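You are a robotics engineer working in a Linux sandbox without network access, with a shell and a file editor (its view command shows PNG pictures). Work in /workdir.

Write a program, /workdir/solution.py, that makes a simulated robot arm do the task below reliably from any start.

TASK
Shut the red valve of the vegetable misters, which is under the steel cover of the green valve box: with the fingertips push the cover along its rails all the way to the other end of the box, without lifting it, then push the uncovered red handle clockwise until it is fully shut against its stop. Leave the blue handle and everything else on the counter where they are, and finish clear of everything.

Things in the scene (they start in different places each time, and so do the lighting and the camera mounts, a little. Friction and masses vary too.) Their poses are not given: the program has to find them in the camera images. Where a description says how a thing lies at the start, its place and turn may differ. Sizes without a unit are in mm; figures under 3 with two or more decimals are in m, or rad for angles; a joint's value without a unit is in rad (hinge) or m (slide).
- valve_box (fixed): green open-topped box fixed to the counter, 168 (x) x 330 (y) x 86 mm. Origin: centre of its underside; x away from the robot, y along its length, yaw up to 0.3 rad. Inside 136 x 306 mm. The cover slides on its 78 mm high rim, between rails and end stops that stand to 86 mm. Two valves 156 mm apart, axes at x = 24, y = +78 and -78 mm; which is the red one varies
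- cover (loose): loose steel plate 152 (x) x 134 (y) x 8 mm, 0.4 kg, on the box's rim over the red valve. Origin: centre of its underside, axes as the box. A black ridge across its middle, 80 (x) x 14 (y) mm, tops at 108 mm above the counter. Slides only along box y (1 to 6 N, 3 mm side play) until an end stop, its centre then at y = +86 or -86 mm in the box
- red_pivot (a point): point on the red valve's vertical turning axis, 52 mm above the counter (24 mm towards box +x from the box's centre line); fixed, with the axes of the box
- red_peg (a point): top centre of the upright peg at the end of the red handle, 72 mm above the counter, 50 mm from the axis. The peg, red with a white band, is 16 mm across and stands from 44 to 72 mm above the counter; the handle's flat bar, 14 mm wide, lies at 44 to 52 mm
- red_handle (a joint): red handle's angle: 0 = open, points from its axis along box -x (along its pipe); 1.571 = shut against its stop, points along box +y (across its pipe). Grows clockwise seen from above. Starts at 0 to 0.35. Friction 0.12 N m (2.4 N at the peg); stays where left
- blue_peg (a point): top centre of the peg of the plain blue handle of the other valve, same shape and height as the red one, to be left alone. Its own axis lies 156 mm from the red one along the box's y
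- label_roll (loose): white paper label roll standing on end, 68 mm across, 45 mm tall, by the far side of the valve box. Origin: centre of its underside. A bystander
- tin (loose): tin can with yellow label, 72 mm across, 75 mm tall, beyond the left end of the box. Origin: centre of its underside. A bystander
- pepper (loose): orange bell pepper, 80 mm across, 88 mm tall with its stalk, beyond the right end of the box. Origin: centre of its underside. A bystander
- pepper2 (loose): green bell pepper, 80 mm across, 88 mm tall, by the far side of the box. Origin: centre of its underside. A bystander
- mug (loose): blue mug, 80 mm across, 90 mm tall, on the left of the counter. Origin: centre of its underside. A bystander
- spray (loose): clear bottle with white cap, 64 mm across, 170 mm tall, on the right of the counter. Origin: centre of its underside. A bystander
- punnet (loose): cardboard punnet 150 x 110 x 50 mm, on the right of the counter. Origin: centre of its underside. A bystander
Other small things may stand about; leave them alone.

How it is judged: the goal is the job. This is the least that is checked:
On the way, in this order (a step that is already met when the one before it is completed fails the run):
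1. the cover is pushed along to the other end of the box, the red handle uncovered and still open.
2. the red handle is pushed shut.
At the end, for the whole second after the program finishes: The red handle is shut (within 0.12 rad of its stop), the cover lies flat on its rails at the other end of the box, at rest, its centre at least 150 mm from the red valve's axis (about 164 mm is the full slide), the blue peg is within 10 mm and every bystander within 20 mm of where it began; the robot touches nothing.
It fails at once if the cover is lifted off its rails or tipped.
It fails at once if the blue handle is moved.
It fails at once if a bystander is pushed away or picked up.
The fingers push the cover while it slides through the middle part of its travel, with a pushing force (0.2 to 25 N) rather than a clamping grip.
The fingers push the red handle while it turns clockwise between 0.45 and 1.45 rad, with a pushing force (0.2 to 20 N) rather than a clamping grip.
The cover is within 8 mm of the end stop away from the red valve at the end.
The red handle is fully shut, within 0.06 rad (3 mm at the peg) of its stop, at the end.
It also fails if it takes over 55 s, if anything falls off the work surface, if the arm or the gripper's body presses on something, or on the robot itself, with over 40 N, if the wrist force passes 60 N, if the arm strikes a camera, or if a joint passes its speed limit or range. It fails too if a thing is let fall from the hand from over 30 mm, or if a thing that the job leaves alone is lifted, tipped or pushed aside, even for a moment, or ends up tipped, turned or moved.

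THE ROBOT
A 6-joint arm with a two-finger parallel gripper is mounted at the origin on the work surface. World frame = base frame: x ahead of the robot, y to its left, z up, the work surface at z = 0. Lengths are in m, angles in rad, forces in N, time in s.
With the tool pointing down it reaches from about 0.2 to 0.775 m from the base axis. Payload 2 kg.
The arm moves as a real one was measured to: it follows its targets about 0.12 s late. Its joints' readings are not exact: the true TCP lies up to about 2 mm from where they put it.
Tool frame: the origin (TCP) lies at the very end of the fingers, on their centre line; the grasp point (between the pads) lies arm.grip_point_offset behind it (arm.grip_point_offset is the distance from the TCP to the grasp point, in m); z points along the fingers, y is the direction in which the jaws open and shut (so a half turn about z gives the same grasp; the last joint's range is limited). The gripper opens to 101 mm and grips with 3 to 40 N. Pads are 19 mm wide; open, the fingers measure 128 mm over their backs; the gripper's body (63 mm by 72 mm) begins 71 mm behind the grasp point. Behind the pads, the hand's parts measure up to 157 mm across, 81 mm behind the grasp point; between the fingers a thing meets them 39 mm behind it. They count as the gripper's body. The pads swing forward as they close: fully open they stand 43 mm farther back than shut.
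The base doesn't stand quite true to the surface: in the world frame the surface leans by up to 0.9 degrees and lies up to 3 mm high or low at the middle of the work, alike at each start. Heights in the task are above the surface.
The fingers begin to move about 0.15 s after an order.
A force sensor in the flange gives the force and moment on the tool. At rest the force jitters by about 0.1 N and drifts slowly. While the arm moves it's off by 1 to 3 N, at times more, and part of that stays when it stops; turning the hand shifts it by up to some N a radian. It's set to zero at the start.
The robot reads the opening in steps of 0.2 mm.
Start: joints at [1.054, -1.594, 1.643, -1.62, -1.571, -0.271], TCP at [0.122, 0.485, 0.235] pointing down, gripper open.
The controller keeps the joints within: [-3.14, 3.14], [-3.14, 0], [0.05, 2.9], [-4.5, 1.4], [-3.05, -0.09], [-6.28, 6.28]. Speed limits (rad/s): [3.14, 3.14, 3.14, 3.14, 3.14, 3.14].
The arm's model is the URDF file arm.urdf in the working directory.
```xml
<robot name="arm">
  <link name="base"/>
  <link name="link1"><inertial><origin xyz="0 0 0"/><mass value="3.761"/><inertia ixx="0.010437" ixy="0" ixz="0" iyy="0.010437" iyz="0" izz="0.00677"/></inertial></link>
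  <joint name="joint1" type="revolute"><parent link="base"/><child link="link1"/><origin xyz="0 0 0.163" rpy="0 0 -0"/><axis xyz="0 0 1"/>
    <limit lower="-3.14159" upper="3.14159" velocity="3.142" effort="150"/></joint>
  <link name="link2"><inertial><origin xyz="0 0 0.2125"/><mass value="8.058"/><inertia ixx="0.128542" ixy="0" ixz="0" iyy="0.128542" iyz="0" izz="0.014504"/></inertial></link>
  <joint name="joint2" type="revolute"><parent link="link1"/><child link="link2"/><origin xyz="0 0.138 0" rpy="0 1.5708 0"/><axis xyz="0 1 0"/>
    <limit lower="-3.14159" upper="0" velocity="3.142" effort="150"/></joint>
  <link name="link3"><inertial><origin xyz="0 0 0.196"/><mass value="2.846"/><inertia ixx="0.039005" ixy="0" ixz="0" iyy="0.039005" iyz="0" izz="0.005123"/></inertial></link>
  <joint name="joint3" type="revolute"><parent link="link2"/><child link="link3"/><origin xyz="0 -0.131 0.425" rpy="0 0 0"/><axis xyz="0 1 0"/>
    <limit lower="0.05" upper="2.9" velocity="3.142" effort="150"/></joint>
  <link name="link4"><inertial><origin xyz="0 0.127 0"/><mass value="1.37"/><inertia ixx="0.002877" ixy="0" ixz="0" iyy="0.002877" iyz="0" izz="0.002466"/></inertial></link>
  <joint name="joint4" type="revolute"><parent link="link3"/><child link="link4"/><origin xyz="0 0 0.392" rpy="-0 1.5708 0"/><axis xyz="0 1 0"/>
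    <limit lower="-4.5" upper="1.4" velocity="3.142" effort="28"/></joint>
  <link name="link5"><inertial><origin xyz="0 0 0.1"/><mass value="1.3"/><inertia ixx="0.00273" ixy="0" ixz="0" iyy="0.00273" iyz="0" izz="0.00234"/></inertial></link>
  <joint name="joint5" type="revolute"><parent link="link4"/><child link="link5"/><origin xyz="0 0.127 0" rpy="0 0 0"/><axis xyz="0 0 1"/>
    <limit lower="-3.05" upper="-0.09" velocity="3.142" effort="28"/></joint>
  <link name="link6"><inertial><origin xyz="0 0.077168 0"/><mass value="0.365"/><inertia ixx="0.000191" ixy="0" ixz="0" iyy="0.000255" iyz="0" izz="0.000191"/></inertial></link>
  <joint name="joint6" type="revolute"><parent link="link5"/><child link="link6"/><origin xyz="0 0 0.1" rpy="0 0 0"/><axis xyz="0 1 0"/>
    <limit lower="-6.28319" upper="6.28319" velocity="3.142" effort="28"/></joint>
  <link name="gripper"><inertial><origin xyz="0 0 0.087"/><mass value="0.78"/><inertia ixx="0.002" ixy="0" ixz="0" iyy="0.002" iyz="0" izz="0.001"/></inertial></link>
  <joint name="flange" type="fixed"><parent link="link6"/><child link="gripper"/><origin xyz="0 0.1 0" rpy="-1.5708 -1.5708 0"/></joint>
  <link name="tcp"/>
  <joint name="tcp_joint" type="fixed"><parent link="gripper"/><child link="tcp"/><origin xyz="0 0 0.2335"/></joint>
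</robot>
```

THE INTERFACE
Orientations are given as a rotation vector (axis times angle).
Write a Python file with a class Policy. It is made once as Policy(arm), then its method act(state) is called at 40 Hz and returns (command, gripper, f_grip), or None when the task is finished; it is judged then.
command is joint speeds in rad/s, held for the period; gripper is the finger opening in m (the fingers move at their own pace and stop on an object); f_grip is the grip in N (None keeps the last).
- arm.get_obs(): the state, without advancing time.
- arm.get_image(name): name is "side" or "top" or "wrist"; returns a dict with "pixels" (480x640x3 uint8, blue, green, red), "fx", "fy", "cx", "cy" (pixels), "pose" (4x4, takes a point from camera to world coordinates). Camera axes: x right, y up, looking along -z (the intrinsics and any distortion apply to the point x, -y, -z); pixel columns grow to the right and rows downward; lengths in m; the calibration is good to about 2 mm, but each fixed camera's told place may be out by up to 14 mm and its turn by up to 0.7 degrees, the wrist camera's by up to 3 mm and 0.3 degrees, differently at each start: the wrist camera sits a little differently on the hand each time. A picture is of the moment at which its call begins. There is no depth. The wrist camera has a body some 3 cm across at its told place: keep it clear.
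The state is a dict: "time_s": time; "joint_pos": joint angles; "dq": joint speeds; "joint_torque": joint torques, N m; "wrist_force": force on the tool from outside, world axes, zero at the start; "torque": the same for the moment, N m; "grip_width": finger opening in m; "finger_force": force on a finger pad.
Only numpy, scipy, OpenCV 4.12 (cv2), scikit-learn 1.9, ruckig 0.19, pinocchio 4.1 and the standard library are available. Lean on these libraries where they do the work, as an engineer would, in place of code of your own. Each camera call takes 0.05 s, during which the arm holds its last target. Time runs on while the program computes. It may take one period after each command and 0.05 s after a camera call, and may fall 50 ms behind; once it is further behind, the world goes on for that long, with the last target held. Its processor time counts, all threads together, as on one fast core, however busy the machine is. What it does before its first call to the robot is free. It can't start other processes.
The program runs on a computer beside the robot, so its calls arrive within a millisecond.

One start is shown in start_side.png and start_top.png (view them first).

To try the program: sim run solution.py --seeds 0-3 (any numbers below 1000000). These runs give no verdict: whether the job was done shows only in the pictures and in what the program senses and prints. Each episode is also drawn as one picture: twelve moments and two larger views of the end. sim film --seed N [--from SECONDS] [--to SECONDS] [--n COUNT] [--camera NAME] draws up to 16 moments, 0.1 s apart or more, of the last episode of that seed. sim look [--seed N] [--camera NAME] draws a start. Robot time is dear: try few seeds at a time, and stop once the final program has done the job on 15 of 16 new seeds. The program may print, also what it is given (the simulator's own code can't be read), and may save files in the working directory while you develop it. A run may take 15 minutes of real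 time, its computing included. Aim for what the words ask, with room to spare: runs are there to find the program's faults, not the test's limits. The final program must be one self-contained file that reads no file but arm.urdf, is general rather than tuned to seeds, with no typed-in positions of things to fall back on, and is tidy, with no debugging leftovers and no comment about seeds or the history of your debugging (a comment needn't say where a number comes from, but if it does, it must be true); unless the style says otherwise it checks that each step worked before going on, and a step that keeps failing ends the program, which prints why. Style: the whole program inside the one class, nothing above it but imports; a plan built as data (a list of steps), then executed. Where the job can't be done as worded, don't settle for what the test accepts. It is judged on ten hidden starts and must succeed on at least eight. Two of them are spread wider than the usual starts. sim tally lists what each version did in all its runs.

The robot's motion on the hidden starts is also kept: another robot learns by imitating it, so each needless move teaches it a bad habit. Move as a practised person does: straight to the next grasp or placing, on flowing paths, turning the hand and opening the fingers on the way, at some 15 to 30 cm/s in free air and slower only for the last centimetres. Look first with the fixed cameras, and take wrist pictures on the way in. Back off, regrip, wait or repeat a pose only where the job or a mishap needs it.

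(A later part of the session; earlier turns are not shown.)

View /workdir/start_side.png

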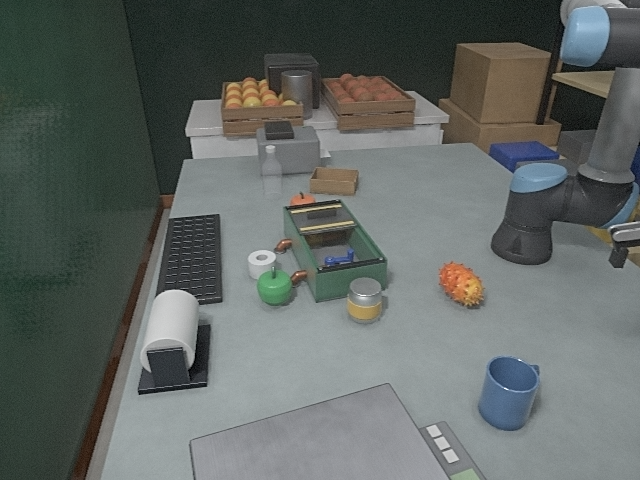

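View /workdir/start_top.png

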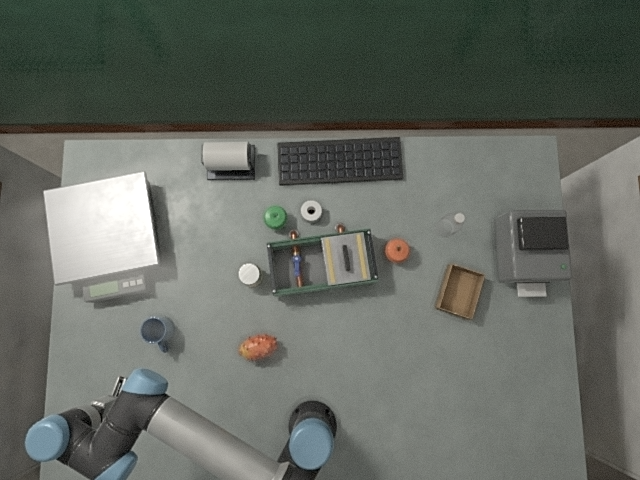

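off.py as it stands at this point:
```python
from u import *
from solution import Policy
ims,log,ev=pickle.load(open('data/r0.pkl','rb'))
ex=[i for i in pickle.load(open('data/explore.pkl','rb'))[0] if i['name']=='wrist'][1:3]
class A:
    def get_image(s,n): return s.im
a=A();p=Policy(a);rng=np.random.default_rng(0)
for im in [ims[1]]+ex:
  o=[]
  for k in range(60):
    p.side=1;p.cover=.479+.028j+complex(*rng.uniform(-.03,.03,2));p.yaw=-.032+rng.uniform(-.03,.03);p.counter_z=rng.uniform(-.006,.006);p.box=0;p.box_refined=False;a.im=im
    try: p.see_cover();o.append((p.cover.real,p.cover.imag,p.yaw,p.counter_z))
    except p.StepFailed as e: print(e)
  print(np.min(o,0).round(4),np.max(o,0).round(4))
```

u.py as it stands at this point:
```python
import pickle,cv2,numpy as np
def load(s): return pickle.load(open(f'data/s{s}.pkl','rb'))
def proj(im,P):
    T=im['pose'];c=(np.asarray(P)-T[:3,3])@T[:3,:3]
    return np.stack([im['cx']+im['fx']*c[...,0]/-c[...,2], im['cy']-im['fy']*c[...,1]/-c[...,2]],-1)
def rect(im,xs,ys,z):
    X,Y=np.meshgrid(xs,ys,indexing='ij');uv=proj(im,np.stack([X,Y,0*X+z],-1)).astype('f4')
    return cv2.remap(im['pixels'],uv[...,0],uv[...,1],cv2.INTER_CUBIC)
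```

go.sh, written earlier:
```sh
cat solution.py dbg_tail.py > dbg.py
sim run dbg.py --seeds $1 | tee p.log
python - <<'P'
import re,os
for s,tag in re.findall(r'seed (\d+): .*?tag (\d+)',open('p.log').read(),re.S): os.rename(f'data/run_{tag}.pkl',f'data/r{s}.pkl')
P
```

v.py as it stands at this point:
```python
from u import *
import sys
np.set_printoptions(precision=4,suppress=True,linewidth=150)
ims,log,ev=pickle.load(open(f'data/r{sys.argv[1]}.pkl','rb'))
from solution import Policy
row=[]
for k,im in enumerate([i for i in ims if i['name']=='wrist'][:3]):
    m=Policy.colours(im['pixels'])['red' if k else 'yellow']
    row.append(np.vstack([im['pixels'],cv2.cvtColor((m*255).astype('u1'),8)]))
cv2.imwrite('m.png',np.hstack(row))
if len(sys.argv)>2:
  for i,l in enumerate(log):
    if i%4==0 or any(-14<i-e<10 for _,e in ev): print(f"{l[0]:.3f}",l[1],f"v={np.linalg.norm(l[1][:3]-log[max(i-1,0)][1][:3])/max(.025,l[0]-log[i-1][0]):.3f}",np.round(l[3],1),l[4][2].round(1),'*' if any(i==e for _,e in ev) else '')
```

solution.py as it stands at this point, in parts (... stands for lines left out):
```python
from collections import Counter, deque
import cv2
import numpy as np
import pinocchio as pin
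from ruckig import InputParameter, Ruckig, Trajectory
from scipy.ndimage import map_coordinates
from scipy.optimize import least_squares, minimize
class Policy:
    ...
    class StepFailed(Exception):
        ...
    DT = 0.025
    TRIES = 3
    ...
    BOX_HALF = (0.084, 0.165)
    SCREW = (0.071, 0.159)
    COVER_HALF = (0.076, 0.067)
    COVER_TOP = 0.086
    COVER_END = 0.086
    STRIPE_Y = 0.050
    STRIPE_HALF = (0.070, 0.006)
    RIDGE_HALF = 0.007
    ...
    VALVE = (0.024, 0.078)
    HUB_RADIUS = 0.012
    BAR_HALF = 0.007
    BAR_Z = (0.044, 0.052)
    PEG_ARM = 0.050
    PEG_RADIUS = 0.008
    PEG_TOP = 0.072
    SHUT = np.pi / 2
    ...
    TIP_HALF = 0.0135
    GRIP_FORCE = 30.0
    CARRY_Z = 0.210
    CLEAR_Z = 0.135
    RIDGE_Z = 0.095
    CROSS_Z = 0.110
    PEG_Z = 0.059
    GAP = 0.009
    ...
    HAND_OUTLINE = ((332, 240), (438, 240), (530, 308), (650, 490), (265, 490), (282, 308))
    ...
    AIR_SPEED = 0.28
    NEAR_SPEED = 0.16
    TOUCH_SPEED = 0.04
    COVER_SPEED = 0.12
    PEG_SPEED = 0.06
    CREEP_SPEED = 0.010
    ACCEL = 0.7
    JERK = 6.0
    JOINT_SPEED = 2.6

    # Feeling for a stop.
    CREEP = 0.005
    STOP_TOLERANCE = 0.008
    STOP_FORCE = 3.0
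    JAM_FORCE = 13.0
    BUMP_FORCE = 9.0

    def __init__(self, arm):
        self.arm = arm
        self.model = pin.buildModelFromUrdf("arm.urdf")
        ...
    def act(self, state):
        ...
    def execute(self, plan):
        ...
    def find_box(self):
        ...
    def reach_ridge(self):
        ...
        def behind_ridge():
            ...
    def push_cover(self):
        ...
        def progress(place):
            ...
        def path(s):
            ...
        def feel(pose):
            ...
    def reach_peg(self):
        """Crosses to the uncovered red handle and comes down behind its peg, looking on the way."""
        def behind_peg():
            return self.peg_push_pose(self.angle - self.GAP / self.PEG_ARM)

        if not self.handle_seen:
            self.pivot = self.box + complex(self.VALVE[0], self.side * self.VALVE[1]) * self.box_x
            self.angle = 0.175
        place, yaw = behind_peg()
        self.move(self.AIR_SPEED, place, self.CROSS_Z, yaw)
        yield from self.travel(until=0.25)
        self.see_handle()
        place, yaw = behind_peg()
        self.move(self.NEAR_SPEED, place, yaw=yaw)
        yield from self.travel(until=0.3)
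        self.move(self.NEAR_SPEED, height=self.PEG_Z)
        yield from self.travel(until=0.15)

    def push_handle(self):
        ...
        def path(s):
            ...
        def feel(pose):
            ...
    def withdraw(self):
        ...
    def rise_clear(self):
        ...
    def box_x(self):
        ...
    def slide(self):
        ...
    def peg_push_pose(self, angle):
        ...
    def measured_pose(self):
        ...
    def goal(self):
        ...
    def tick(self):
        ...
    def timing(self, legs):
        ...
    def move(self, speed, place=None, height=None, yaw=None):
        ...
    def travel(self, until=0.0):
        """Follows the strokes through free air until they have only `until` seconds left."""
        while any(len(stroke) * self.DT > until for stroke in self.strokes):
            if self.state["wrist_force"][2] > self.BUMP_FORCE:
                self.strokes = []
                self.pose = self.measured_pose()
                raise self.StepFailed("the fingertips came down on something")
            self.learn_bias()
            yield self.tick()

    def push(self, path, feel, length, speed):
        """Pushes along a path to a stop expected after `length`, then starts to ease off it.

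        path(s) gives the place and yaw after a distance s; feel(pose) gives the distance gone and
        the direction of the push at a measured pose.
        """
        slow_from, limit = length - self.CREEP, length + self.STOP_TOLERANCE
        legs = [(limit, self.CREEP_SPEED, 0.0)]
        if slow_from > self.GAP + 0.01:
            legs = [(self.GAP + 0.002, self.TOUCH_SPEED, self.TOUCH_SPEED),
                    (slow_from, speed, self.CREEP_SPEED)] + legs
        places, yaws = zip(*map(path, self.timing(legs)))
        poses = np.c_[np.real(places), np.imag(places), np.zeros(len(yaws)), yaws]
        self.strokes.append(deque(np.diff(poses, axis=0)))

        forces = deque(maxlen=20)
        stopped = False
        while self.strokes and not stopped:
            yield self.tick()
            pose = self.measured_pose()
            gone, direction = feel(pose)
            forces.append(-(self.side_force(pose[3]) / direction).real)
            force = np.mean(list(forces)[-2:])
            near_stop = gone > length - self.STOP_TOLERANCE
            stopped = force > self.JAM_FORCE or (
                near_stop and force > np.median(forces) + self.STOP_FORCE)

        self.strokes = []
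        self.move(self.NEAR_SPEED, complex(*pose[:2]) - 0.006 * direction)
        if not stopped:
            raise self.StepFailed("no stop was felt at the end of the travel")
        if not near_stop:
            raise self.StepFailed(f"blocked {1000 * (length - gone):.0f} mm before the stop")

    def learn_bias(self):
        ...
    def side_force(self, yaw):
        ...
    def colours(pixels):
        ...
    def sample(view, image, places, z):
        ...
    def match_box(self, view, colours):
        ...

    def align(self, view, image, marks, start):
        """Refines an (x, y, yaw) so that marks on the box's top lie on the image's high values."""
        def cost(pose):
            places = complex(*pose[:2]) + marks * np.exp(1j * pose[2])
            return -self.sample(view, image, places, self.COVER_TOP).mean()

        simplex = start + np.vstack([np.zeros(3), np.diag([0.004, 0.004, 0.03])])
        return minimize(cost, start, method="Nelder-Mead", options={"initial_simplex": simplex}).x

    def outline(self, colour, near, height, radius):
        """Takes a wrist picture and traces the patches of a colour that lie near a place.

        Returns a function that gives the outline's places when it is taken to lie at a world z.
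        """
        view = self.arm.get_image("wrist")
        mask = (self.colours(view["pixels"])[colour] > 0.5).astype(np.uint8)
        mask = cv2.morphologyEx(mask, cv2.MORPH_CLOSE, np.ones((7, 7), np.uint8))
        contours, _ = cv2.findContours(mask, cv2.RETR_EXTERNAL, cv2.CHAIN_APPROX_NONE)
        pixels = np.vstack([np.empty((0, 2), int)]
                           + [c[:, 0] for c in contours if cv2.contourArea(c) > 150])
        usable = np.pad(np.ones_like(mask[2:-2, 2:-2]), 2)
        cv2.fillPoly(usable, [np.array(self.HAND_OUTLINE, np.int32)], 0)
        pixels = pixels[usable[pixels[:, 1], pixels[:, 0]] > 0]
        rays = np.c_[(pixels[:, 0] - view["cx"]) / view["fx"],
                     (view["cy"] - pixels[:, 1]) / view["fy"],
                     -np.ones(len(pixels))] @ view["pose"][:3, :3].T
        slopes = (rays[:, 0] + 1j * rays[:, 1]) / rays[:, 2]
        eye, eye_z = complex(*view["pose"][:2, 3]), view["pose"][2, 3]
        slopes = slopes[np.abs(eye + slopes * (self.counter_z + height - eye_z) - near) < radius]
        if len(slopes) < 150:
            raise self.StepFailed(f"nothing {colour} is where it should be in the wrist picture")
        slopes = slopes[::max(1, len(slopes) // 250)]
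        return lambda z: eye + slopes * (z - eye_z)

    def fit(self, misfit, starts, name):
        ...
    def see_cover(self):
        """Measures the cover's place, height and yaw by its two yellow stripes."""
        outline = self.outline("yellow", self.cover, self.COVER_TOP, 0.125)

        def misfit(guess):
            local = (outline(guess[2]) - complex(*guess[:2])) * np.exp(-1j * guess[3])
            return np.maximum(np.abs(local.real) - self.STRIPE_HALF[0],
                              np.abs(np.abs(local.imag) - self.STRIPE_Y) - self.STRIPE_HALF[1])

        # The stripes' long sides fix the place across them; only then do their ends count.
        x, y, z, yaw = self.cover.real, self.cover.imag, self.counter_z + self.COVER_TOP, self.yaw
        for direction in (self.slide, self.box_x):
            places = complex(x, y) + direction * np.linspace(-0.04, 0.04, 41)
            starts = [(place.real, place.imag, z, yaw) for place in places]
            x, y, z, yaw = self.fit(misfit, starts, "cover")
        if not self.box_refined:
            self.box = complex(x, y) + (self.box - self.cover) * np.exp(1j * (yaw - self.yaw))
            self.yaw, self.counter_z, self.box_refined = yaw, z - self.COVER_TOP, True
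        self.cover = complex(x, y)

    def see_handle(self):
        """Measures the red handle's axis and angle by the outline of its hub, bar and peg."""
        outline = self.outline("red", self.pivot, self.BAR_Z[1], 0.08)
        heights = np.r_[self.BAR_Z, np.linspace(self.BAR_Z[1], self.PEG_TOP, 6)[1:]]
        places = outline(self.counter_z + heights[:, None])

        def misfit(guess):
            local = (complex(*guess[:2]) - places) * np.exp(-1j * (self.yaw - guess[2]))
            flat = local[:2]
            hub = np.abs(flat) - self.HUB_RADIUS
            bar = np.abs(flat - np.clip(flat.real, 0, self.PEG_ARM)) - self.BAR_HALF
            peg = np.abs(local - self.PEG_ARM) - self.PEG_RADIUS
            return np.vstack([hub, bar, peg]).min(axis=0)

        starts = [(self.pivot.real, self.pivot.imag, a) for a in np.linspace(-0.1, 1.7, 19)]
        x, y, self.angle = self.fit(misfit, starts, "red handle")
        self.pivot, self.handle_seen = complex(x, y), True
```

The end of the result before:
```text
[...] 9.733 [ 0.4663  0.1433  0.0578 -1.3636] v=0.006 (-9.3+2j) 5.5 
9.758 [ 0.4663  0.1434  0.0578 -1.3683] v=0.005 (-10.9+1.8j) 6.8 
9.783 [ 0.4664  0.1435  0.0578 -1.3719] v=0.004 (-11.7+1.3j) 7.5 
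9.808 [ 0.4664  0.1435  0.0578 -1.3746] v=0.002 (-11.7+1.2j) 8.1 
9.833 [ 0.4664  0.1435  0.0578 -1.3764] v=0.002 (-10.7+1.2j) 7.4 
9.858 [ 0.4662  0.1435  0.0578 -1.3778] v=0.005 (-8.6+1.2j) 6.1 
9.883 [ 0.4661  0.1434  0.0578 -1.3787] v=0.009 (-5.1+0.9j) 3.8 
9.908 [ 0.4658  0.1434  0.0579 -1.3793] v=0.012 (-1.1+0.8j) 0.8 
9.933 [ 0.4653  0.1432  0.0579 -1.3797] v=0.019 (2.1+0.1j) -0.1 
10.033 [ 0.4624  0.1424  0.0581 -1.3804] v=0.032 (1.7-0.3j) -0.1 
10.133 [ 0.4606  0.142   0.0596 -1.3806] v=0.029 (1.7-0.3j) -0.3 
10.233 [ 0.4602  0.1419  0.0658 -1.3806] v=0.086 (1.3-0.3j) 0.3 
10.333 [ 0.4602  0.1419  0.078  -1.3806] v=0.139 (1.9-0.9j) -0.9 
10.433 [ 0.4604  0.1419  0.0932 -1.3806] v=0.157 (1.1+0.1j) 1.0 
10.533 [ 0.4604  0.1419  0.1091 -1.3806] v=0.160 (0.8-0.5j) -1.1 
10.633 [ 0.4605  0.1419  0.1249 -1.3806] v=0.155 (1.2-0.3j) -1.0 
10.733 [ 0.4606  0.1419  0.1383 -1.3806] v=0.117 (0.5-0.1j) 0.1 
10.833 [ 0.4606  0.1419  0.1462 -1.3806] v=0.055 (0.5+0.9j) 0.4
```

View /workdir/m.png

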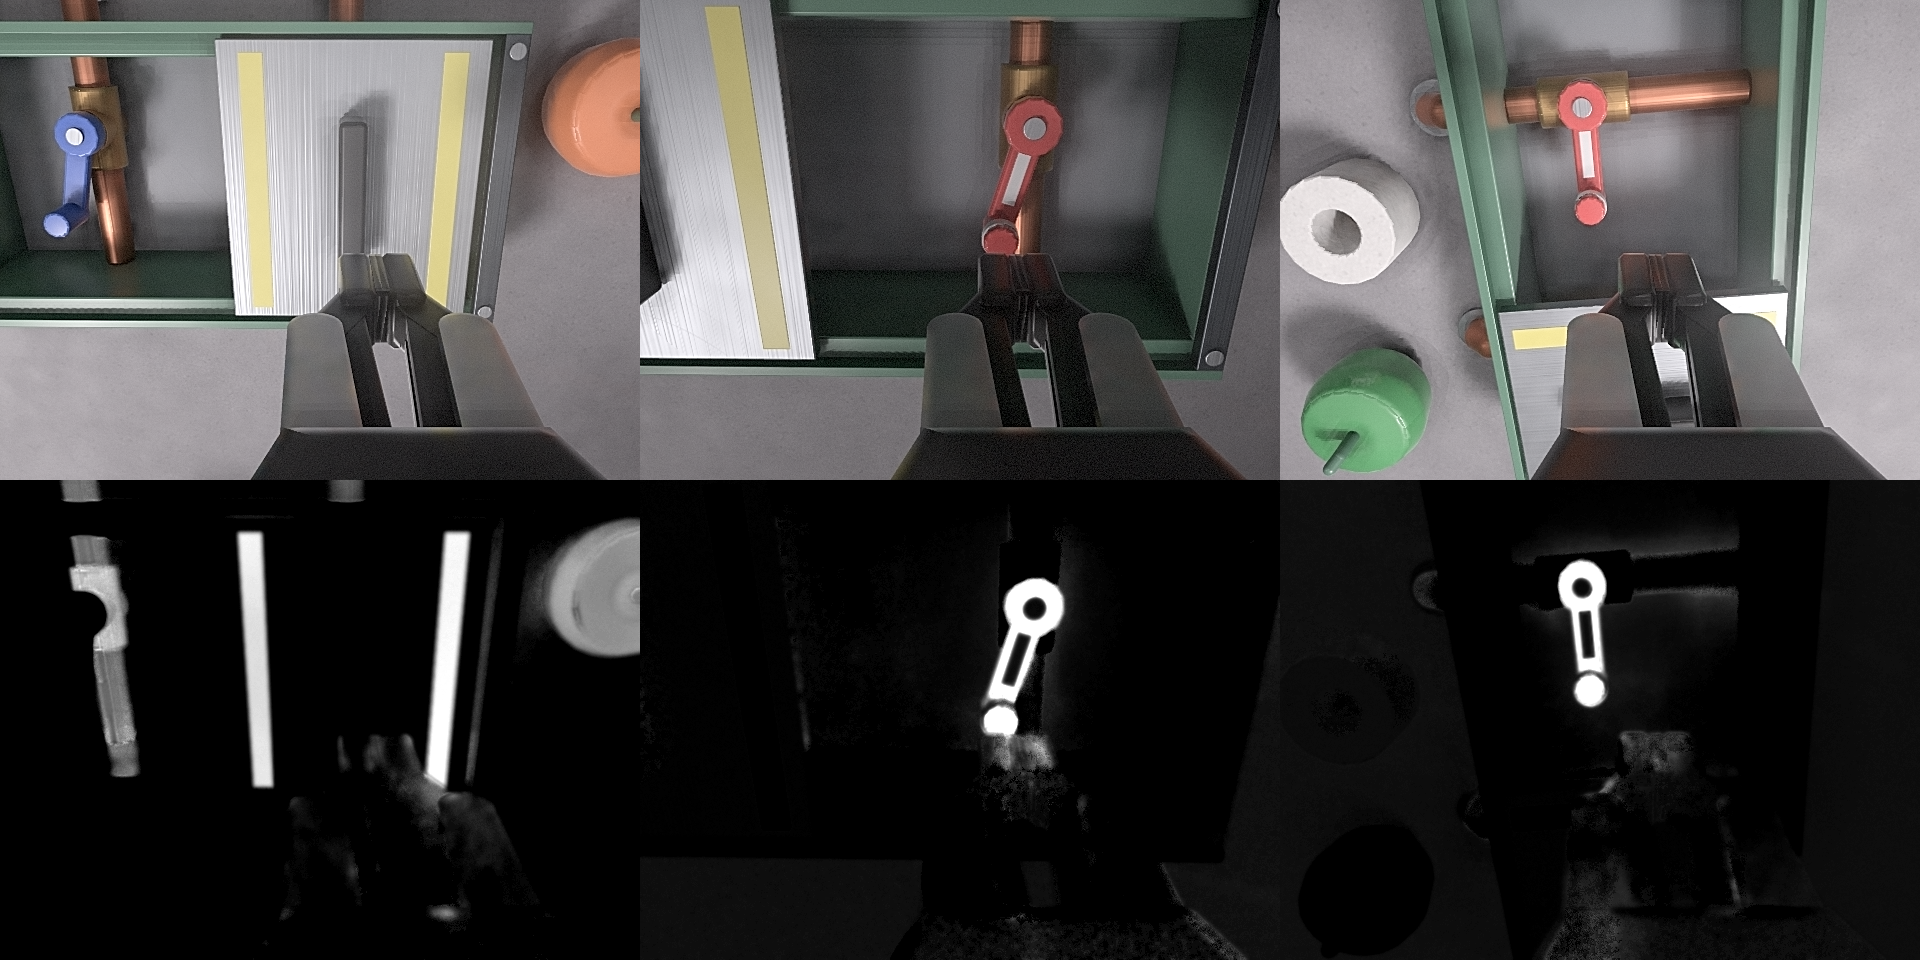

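```bash
cd /workdir; python - <<'E'
s=open('solution.py').read()
def rep(a,b):
    global s
    assert s.count(a)==1,a
    s=s.replace(a,b)
a=s.index("        contours, _ ="); b=s.index("        if len(slopes) < 150")
s=s[:a]+'''        usable = np.pad(np.ones_like(mask[2:-2, 2:-2]), 2)
        cv2.fillPoly(usable, [np.array(self.HAND_OUTLINE, np.int32)], 0)
        eye, eye_z = complex(*view["pose"][:2, 3]), view["pose"][2, 3]
        slopes = np.empty(0, complex)
        for contour in cv2.findContours(mask, cv2.RETR_EXTERNAL, cv2.CHAIN_APPROX_NONE)[0]:
            pixels = contour[:, 0]
            columns, rows = pixels[usable[pixels[:, 1], pixels[:, 0]] > 0].T
            if len(rows) < 40:
                continue
            rays = np.c_[(columns - view["cx"]) / view["fx"], (view["cy"] - rows) / view["fy"],
                         -np.ones(len(rows))] @ view["pose"][:3, :3].T
            patch = (rays[:, 0] + 1j * rays[:, 1]) / rays[:, 2]
            if abs(eye + patch.mean() * (self.counter_z + height - eye_z) - near) < radius:
                slopes = np.r_[slopes, patch]
'''+s[b:]
rep("self.COVER_TOP, 0.125)","self.COVER_TOP, 0.105)")
rep("self.BAR_Z[1], 0.08)","self.BAR_Z[1], 0.07)")
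rep("np.linspace(-0.04, 0.04, 41)","np.linspace(-0.044, 0.044, 45)")
rep('''            if self.state["wrist_force"][2] > self.BUMP_FORCE:
''','''            descending = sum(stroke[0][2] for stroke in self.strokes) < -1e-5
            if descending and self.state["wrist_force"][2] > self.BUMP_FORCE:
''')
rep('''            self.learn_bias()
''','''            if self.pose[2] > self.CLEAR_Z:
                self.learn_bias()
''')
rep('''        yield from self.travel(until=0.25)
        self.see_handle()
        place, yaw = behind_peg()
        self.move(self.NEAR_SPEED, place, yaw=yaw)
        yield from self.travel(until=0.3)
''','''        yield from self.travel(until=0.4)
        self.see_handle()
        place, yaw = behind_peg()
        self.move(self.NEAR_SPEED, place, yaw=yaw)
        yield from self.travel(until=0.35)
''')
rep('''        simplex = start +''','''        along_box = np.array([-np.sin(start[2]), np.cos(start[2]), 0.0])
        start = min((start + shift * along_box for shift in np.linspace(-0.014, 0.014, 15)), key=cost)
        simplex = start +''')
rep("slow_from, limit = length - self.CREEP, length + self.STOP_TOLERANCE","slow_from, limit = length - self.CREEP, length + self.OVERRUN")
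rep("    STOP_FORCE = 3.0","    OVERRUN = 0.012\n    STOP_FORCE = 3.0")
open('solution.py','w').write(s)
E
python off.py; bash go.sh 2-7
```

```text
[ 4.79e-01  2.75e-02 -3.32e-02  2.00e-04] [ 5.01e-01  2.82e-02 -3.27e-02  3.00e-04]
[ 4.792e-01  2.830e-02 -3.170e-02 -1.000e-04] [ 0.4793  0.0283 -0.0311 -0.    ]
[ 4.79e-01  2.77e-02 -3.31e-02  3.00e-04] [ 4.981e-01  2.830e-02 -3.230e-02  4.000e-04]
seed 2: ran (13.37 s, 0.07 s of it while the program computed)
  peaks (forces smoothed over 0.04 s; joint_speed as a share of its limit): {'wrist_N': 15.23, 'joint_speed': 0.42}
  printed:
    3.50 cover [ 0.4904 -0.1862  0.086  -0.2504] d=[-15.7  -2.5] yaw0 -0.246 inl 0.95 med 0.33 cpu 0.020
    3.50 cover [ 0.4904 -0.1862  0.086  -0.2504] d=[-0.  0.] yaw0 -0.246 inl 0.95 med 0.33 cpu 0.020
    6.88 push stop err 1.1 mm
    7.58 red handle [ 0.5119 -0.1934  0.0598] d=[-2.4 -3.1] yaw0 -0.250 inl 0.77 med 0.74 cpu 0.012
    10.88 push stop err 4.2 mm
    12.03 red handle [ 0.5162 -0.1879  1.5675] d=[4.3 5.5] yaw0 -0.250 inl 0.97 med 0.24 cpu 0.011
    The cover is at the other end and the red valve is shut.
    tag 331697 side -1
seed 3: ran (12.61 s, 0.08 s of it while the program computed)
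  peaks (forces smoothed over 0.04 s; joint_speed as a share of its limit): {'wrist_N': 14.72, 'joint_speed': 0.43}
  printed:
    3.26 cover [ 0.468  -0.1074  0.0871  0.0474] d=[-1.5 10.9] yaw0 0.054 inl 1.00 med 0.33 cpu 0.020
    3.26 cover [ 0.468  -0.1074  0.0871  0.0474] d=[0. 0.] yaw0 0.054 inl 1.00 med 0.33 cpu 0.024
    6.48 push stop err 0.6 mm
    7.18 red handle [ 0.4921 -0.1104  0.1713] d=[-0.4 -1.8] yaw0 0.047 inl 0.98 med 0.48 cpu 0.024
    10.11 push stop err 1.4 mm
    11.26 red handle [ 0.4924 -0.1092  1.5718] d=[0.3 1.2] yaw0 0.047 inl 0.93 med 0.25 cpu 0.011
    The cover is at the other end and the red valve is shut.
    tag 343800 side -1
seed 4: ran (11.78 s, 0.08 s of it while the program computed)
  peaks (forces smoothed over 0.04 s; joint_speed as a share of its limit): {'wrist_N': 13.42, 'joint_speed': 0.42}
  printed:
    2.53 cover [ 0.5148  0.1111  0.0819 -0.0744] d=[ 9.8 -1.3] yaw0 -0.085 inl 1.00 med 0.57 cpu 0.026
    2.53 cover [ 0.5148  0.1111  0.0819 -0.0743] d=[-0. -0.] yaw0 -0.085 inl 1.00 med 0.56 cpu 0.029
    5.71 push stop err 0.1 mm
    6.28 red handle [0.5388 0.1145 0.0448] d=[1.7 0.3] yaw0 -0.074 inl 0.88 med 0.70 cpu 0.024
    9.28 push stop err 0.8 mm
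    10.43 red handle [0.5388 0.1139 1.5628] d=[ 0.  -0.6] yaw0 -0.074 inl 0.94 med 0.25 cpu 0.012
    The cover is at the other end and the red valve is shut.
    tag 316040 side 1
seed 5: ran (12.21 s, 0.08 s of it while the program computed)
  peaks (forces smoothed over 0.04 s; joint_speed as a share of its limit): {'wrist_N': 14.33, 'joint_speed': 0.43}
  printed:
    3.03 cover [ 0.4581 -0.0514  0.0833  0.2117] d=[ 5.  -1.8] yaw0 0.210 inl 0.94 med 0.39 cpu 0.017
    3.03 cover [ 0.4581 -0.0514  0.0833  0.2117] d=[-0.  0.] yaw0 0.210 inl 0.94 med 0.39 cpu 0.021
    6.26 push stop err 1.2 mm
    6.96 red handle [ 0.4815 -0.05    0.2182] d=[-0.6 -2.9] yaw0 0.212 inl 0.92 med 0.71 cpu 0.024
    9.71 push stop err 0.0 mm
    10.86 red handle [ 0.4793 -0.0495  1.5654] d=[-2.3  0.5] yaw0 0.212 inl 0.94 med 0.19 cpu 0.012
    The cover is at the other end and the red valve is shut.
    tag 327513 side -1
seed 6: ran (11.82 s, 0.07 s of it while the program computed)
  peaks (forces smoothed over 0.04 s; joint_speed as a share of its limit): {'wrist_N': 14.16, 'joint_speed': 0.42}
  printed:
    2.83 cover [ 0.5656  0.0533  0.0878 -0.0762] d=[3.4 4.4] yaw0 -0.066 inl 0.93 med 0.37 cpu 0.012
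    2.83 cover [ 0.5656  0.0533  0.0878 -0.0762] d=[0. 0.] yaw0 -0.066 inl 0.93 med 0.37 cpu 0.016
    5.85 push stop err -1.3 mm
    6.40 red handle [0.5889 0.0478 0.1366] d=[1.5 0.7] yaw0 -0.076 inl 0.80 med 0.96 cpu 0.008
    9.32 push stop err 1.1 mm
    10.47 red handle [0.5881 0.0487 1.5666] d=[-0.8  0.9] yaw0 -0.076 inl 0.95 med 0.28 cpu 0.008
    The cover is at the other end and the red valve is shut.
    tag 351090 side 1
seed 7: ran (11.77 s, 0.07 s of it while the program computed)
  peaks (forces smoothed over 0.04 s; joint_speed as a share of its limit): {'wrist_N': 13.33, 'joint_speed': 0.43}
  printed:
    2.79 cover [ 0.4642 -0.028   0.0869  0.1915] d=[-0.5  2.9] yaw0 0.200 inl 0.88 med 0.14 cpu 0.012
    2.79 cover [ 0.4642 -0.028   0.0869  0.1915] d=[-0.  0.] yaw0 0.200 inl 0.88 med 0.14 cpu 0.012
    5.89 push stop err -0.3 mm
    6.44 red handle [ 0.4891 -0.0221  0.2048] d=[-0.8  0.5] yaw0 0.192 inl 0.81 med 0.79 cpu 0.012
    9.27 push stop err 0.7 mm
    10.42 red handle [ 0.4896 -0.0224  1.5685] d=[ 0.5 -0.3] yaw0 0.192 inl 0.93 med 0.34 cpu 0.012
    The cover is at the other end and the red valve is shut.
    tag 308214 side 1
seed 2 drawn, picture: /workdir/pics/film_28_2.png
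seed 3 drawn, picture: /workdir/pics/film_28_3.png
seed 4 drawn, picture: /workdir/pics/film_28_4.png
seed 5 drawn, picture: /workdir/pics/film_28_5.png
seed 6 drawn, picture: /workdir/pics/film_28_6.png
seed 7 drawn, picture: /workdir/pics/film_28_7.png
6 run
```

```bash
cd /workdir; cat > off2.py <<'E'
from u import *
from solution import Policy
ims,log,ev=pickle.load(open('data/r0.pkl','rb'))
class A:
    def get_image(s,n): return s.im
class P(Policy):
    def fit(s,m,st,n):
        x=super().fit(m,st,n);s.h.append((np.round(np.mean(st,0),4),np.round(x,4),len(m(x)),np.mean(abs(m(x))<.0015)));return x
a=A();p=P(a);rng=np.random.default_rng(0);a.im=ims[1]
for k in range(60):
    p.h=[];p.side=1;p.cover=.479+.028j+complex(*rng.uniform(-.03,.03,2));p.yaw=-.032+rng.uniform(-.03,.03);p.counter_z=rng.uniform(-.006,.006);p.box=0;p.box_refined=False
    p.see_cover()
    if abs(p.cover.real-.479)>.002: print(*p.h,sep='\n');print()
E
python off2.py | head -24; python v.py 2
```

View /workdir/m.png

View /workdir/pics/film_28_2.png

```text
(array([ 0.4872,  0.0142,  0.0802, -0.0595]), array([ 0.5012,  0.0275,  0.0862, -0.0332]), 316, np.float64(0.7974683544303798))
(array([ 0.5012,  0.0275,  0.0862, -0.0332]), array([ 0.4908,  0.0278,  0.0862, -0.0332]), 316, np.float64(0.7974683544303798))

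(array([ 0.4891,  0.0555,  0.089 , -0.0065]), array([ 0.499 ,  0.0276,  0.0862, -0.033 ]), 279, np.float64(0.9032258064516129))
(array([ 0.499 ,  0.0276,  0.0862, -0.033 ]), array([ 0.4995,  0.0275,  0.0862, -0.033 ]), 279, np.float64(0.9032258064516129))

(array([ 0.5039,  0.0056,  0.0808, -0.0576]), array([ 0.5008,  0.0275,  0.0862, -0.0332]), 316, np.float64(0.7974683544303798))
(array([ 0.5008,  0.0275,  0.0862, -0.0332]), array([ 0.501 ,  0.0275,  0.0862, -0.0332]), 316, np.float64(0.7974683544303798))
```

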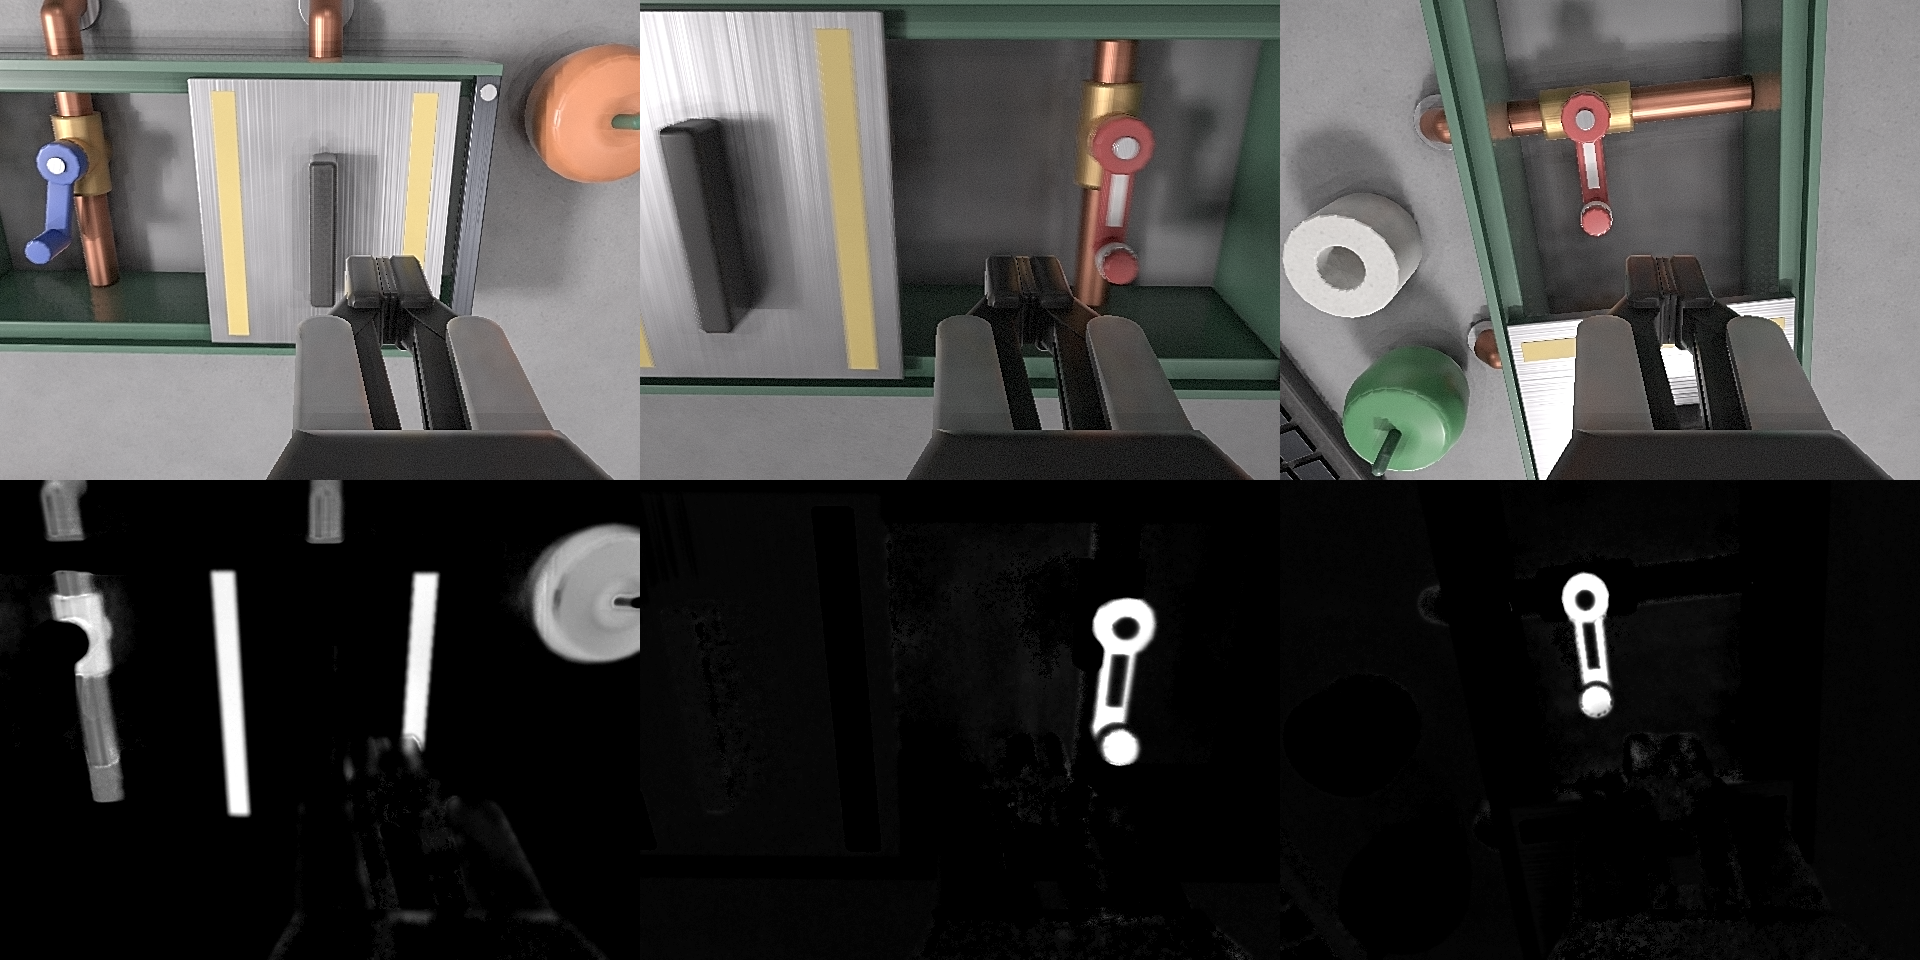

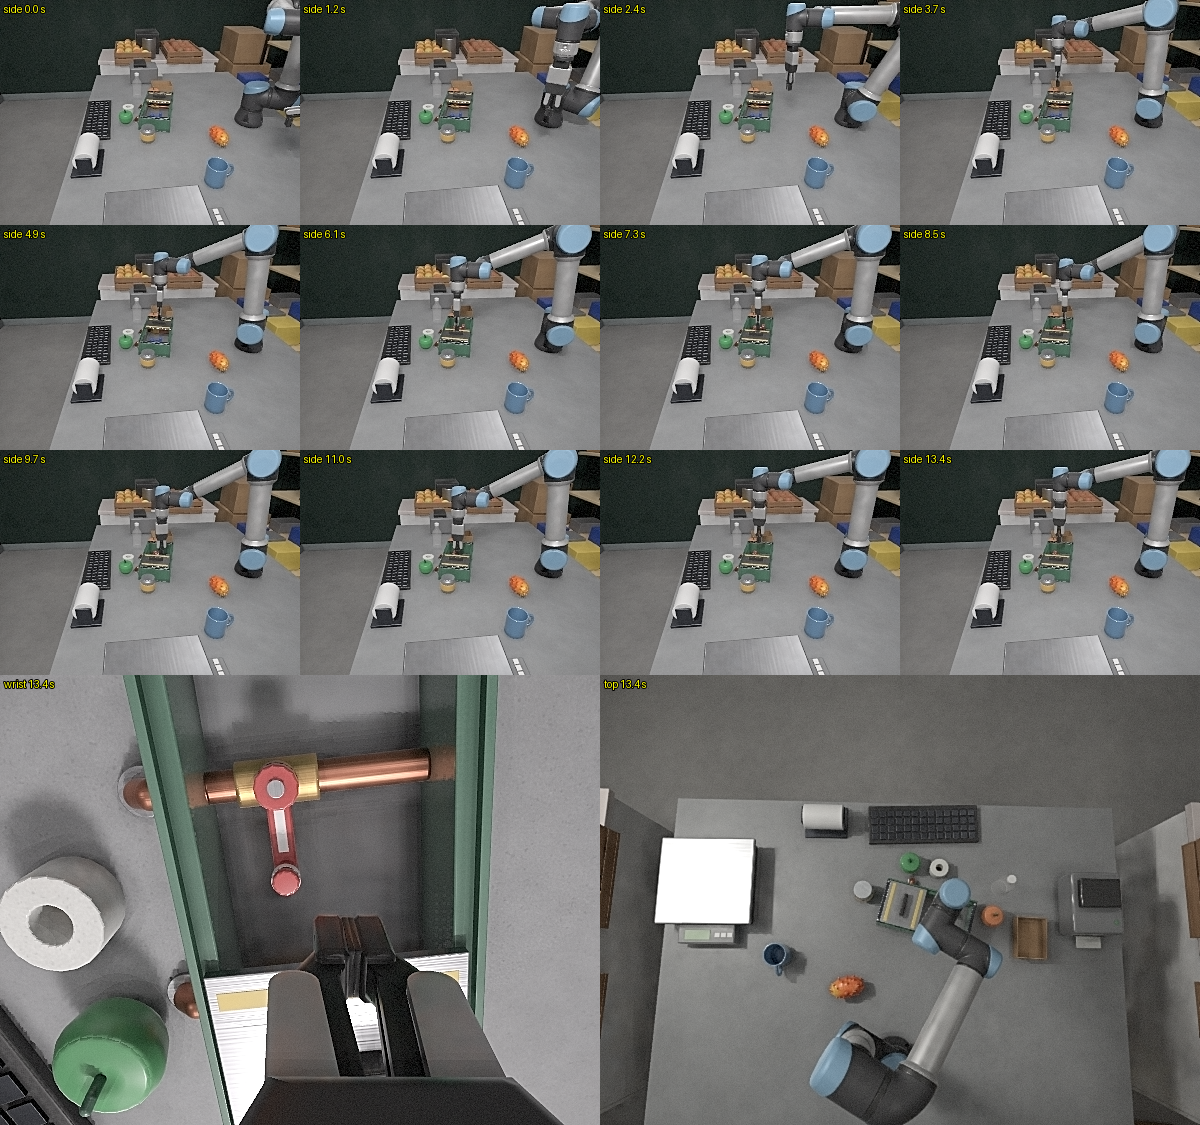

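```bash
cd /workdir; python - <<'E'
s=open('solution.py').read()
s=s.replace('''        for direction in (self.slide, self.box_x):
            places = complex(x, y) + direction * np.linspace(-0.044, 0.044, 45)
''','''        for axis in (1j, 1):
            places = complex(x, y) + axis * np.exp(1j * yaw) * np.linspace(-0.044, 0.044, 45)
''')
open('solution.py','w').write(s)
E
cat > off3.py <<'E'
from u import *
import sys
from solution import Policy
class A:
    def get_image(s,n): return s.im
a=A();p=Policy(a);rng=np.random.default_rng(0)
for sd in map(int,sys.argv[1:]):
  ims,log,ev=pickle.load(open(f'data/r{sd}.pkl','rb'))
  x,_,_=ims[1]['fit'];o=[];f=0
  for k in range(40):
    p.side=1;p.cover=complex(*x[:2])+complex(*rng.uniform(-.03,.03,2));p.yaw=x[3]+rng.uniform(-.03,.03);p.counter_z=rng.uniform(-.006,.006);p.box=0;p.box_refined=False;a.im=ims[1]
    try: p.see_cover();o.append((p.cover.real,p.cover.imag,p.yaw,p.counter_z))
    except p.StepFailed as e: f+=1
  h,p.yaw,p.counter_z=ims[2]['fit'];o2=[];a.im=ims[2]
  for k in range(40):
    p.pivot=complex(*h[:2])+complex(*rng.uniform(-.008,.008,2))
    try: p.see_handle();o2.append((p.pivot.real,p.pivot.imag,p.angle))
    except p.StepFailed as e: f+=1
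  print(sd,f,(1000*np.ptp(o,0)).round(1),(1000*np.ptp(o2,0)).round(1))
E
python off3.py 0 1 2 3 4 5 6 7
python - <<'E'
from u import *
np.set_printoptions(precision=4,suppress=True,linewidth=150)
for sd in range(2,8):
  ims,log,ev=pickle.load(open(f'data/r{sd}.pkl','rb'))
  for a,b in ev:
    F=np.array([abs(l[3]) for l in log[a:b+8]]);T=np.array([abs(l[3].real) for l in log[a:b+8]]);Z=np.array([l[4][2] for l in log[a:b+8]])
    print(sd,'slide',np.median(T).round(1),'max before',T[:-14].max().round(1),'peak',T.max().round(1),'fz',Z.min().round(1),Z.max().round(1))
ims,log,ev=pickle.load(open(f'data/r2.pkl','rb'))
for i,l in enumerate(log):
    if 2.9<l[0]<4.6 and i%2==0 or 7.3<l[0]<8.9 and i%2==0: print(f"{l[0]:.3f}",l[1],f"v={np.linalg.norm(l[1][:3]-log[i-1][1][:3])/(l[0]-log[i-1][0]):.3f}",np.round(l[3],1))
E
```

```text
0 0 [0.  0.  0.4 0. ] [0.  0.  0.2]
1 0 [0.  0.  0.4 0.2] [0. 0. 1.]
2 1 [0.1 0.  0.3 0.2] [0.  0.  0.1]
3 0 [0.  0.  0.1 0.1] [0.  0.  0.1]
4 0 [0.1 0.1 1.7 0.2] [0.  0.  0.7]
5 0 [0.1 0.  0.7 0.3] [0.  0.  0.4]
6 0 [ 14.5  89.9   4.2 231.4] [ 0.2  0.1 18.9]
7 0 [0.1 0.  0.5 0.1] [0.  0.  0.3]
2 slide 1.0 max before 2.4 peak 8.5 fz -2.9 0.8
2 slide 3.2 max before 5.6 peak 13.4 fz -1.9 8.2
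3 slide 0.6 max before 2.1 peak 7.6 fz -2.1 0.6
3 slide 3.0 max before 4.3 peak 12.9 fz -1.5 7.5
4 slide 1.5 max before 2.8 peak 10.2 fz -1.1 3.4
4 slide 2.7 max before 5.3 peak 12.2 fz -2.0 8.1
5 slide 0.6 max before 1.5 peak 8.5 fz -2.1 0.8
5 slide 2.8 max before 4.1 peak 12.9 fz -1.3 7.9
6 slide 1.7 max before 3.1 peak 10.0 fz -1.2 4.8
6 slide 3.5 max before 5.4 peak 12.5 fz -0.8 7.8
7 slide 1.7 max before 4.5 peak 12.2 fz -0.5 8.8
7 slide 2.3 max before 3.7 peak 11.7 fz -4.3 6.7
2.925 [ 0.4426 -0.1075  0.2139 -0.0104] v=0.280 (1.2+0.4j)
2.975 [ 0.4492 -0.1198  0.2135 -0.0381] v=0.280 (-1-0.8j)
3.025 [ 0.4559 -0.1321  0.2131 -0.0658] v=0.280 (-1-0.8j)
3.075 [ 0.4625 -0.1444  0.2126 -0.0935] v=0.279 (-0.3-0.3j)
3.125 [ 0.4691 -0.1565  0.2121 -0.1206] v=0.273 (-0.7-0.5j)
3.175 [ 0.4753 -0.168   0.211  -0.1464] v=0.258 (-1.5-1.1j)
3.225 [ 0.4809 -0.1785  0.2089 -0.1697] v=0.236 (-1.8-1.2j)
3.275 [ 0.4858 -0.1877  0.2054 -0.1901] v=0.214 (-0.6-0.7j)
3.325 [ 0.4899 -0.1954  0.2003 -0.2073] v=0.198 (-1.5-1.5j)
3.375 [ 0.4932 -0.2015  0.1939 -0.2211] v=0.187 (-1.2-0.2j)
3.425 [ 0.4956 -0.2061  0.1865 -0.2314] v=0.178 (-1-0.3j)
3.475 [ 0.4973 -0.2092  0.1788 -0.2384] v=0.169 (-0.7+0.2j)
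3.575 [ 0.4984 -0.2116  0.1639 -0.2444] v=0.147 (0.4-0.9j)
3.625 [ 0.4987 -0.212   0.1591 -0.2452] v=0.092 (-1.2-0.5j)
3.675 [ 0.4988 -0.2123  0.1538 -0.2456] v=0.112 (-1.4-0.3j)
3.725 [ 0.4981 -0.2124  0.148  -0.2459] v=0.117 (-0.6-0.1j)
3.775 [ 0.4965 -0.2126  0.1429 -0.2464] v=0.104 (0.8+0.3j)
3.825 [ 0.4939 -0.213   0.1391 -0.2471] v=0.089 (0.4-0.4j)
3.875 [ 0.4909 -0.2135  0.1365 -0.248 ] v=0.078 (0.5-0.1j)
3.925 [ 0.488  -0.214   0.1343 -0.2489] v=0.072 (0.6-0.3j)
3.975 [ 0.4858 -0.2145  0.1315 -0.2497] v=0.073 (0.5-0j)
4.025 [ 0.4845 -0.2147  0.1275 -0.2501] v=0.089 (-0.4-0.7j)
4.075 [ 0.4838 -0.2149  0.1224 -0.2503] v=0.109 (-0.1-1.4j)
4.125 [ 0.4835 -0.2149  0.1164 -0.2504] v=0.123 (-0.7+0.6j)
4.175 [ 0.4833 -0.2149  0.1103 -0.2504] v=0.120 (-0.2+1.7j)
4.225 [ 0.4831 -0.2148  0.1048 -0.2504] v=0.105 (0.4-0.3j)
4.275 [ 0.4831 -0.2147  0.1006 -0.2504] v=0.077 (0.3-0.7j)
4.325 [ 0.483  -0.2146  0.0977 -0.2504] v=0.051 (-0.1-1j)
4.375 [ 0.4831 -0.2143  0.0962 -0.2504] v=0.025 (-0.4-0.1j)
4.425 [ 0.4834 -0.2135  0.0954 -0.2505] v=0.024 (-0.4+0.1j)
4.475 [ 0.4838 -0.2121  0.0951 -0.2505] v=0.031 (0.3+0.2j)
4.525 [ 0.4842 -0.2104  0.095  -0.2505] v=0.036 (-0.2+0.4j)
4.575 [ 0.4847 -0.2086  0.095  -0.2505] v=0.039 (0.5-0.3j)
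7.325 [ 0.5136 -0.0769  0.0977 -0.249 ] v=0.195 (0.8+0.7j)
7.375 [ 0.5093 -0.0869  0.0987 -0.2487] v=0.225 (1+0.3j)
7.425 [ 0.5046 -0.0981  0.0999 -0.2483] v=0.251 (-1.3-0.2j)
7.475 [ 0.4994 -0.1102  0.1011 -0.248 ] v=0.267 (-0.6-1j)
7.525 [ 0.494  -0.1227  0.1023 -0.2477] v=0.275 (1.1-1.5j)
7.575 [ 0.4886 -0.1353  0.1037 -0.2474] v=0.275 (-0-1.8j)
7.675 [ 0.4798 -0.1555  0.1056 -0.2476] v=0.160 (-0.3-1.2j)
7.725 [ 0.4766 -0.1626  0.1064 -0.2465] v=0.163 (-0.1-0.2j)
7.775 [ 0.4731 -0.1708  0.1071 -0.242 ] v=0.182 (1.3+0.7j)
7.825 [ 0.4697 -0.1794  0.1078 -0.2308] v=0.184 (-1.4+0.8j)
7.875 [ 0.4666 -0.1877  0.1078 -0.2118] v=0.173 (-1.3+0.5j)
7.925 [ 0.4641 -0.1951  0.1067 -0.1883] v=0.152 (-1+0.6j)
7.975 [ 0.4621 -0.2009  0.1039 -0.1655] v=0.131 (-1.1+0.5j)
8.025 [ 0.4609 -0.2048  0.0995 -0.1488] v=0.120 (-0.8+0.2j)
8.075 [ 0.4603 -0.2069  0.0936 -0.1393] v=0.129 (-0.2+0.7j)
8.125 [ 0.4599 -0.2078  0.0868 -0.1346] v=0.141 (0.2-0.6j)
8.175 [ 0.4597 -0.2081  0.0797 -0.1323] v=0.141 (-0.6-0.2j)
8.225 [ 0.4596 -0.2082  0.0731 -0.1312] v=0.128 (-0.8+0.2j)
8.275 [ 0.4595 -0.2081  0.0676 -0.1307] v=0.103 (-0.4+0.2j)
8.325 [ 0.4594 -0.2081  0.0636 -0.1309] v=0.073 (0.1-0.3j)
8.375 [ 0.4593 -0.2079  0.0611 -0.1339] v=0.044 (-0.1+0.1j)
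8.425 [ 0.4592 -0.2073  0.0599 -0.1469] v=0.026 (-0.9-1.3j)
8.475 [ 0.4589 -0.2061  0.0593 -0.1717] v=0.030 (-1.1-1.6j)
8.525 [ 0.4586 -0.2043  0.0591 -0.2043] v=0.037 (-0.6-1.2j)
8.575 [ 0.4582 -0.2024  0.059  -0.2409] v=0.041 (-0.8-0.9j)
8.625 [ 0.458  -0.2003  0.059  -0.2793] v=0.042 (-0.6-0.6j)
8.675 [ 0.4578 -0.1982  0.059  -0.3187] v=0.043 (0.6-0.6j)
8.725 [ 0.4576 -0.196   0.059  -0.3609] v=0.043 (-2.5-2.6j)
8.775 [ 0.4574 -0.1935  0.059  -0.4096] v=0.052 (-4.2+0.4j)
8.825 [ 0.4574 -0.1906  0.059  -0.464 ] v=0.060 (-4.7+2.4j)
8.875 [ 0.4575 -0.1875  0.0589 -0.5213] v=0.064 (-4.6+2.8j)
```

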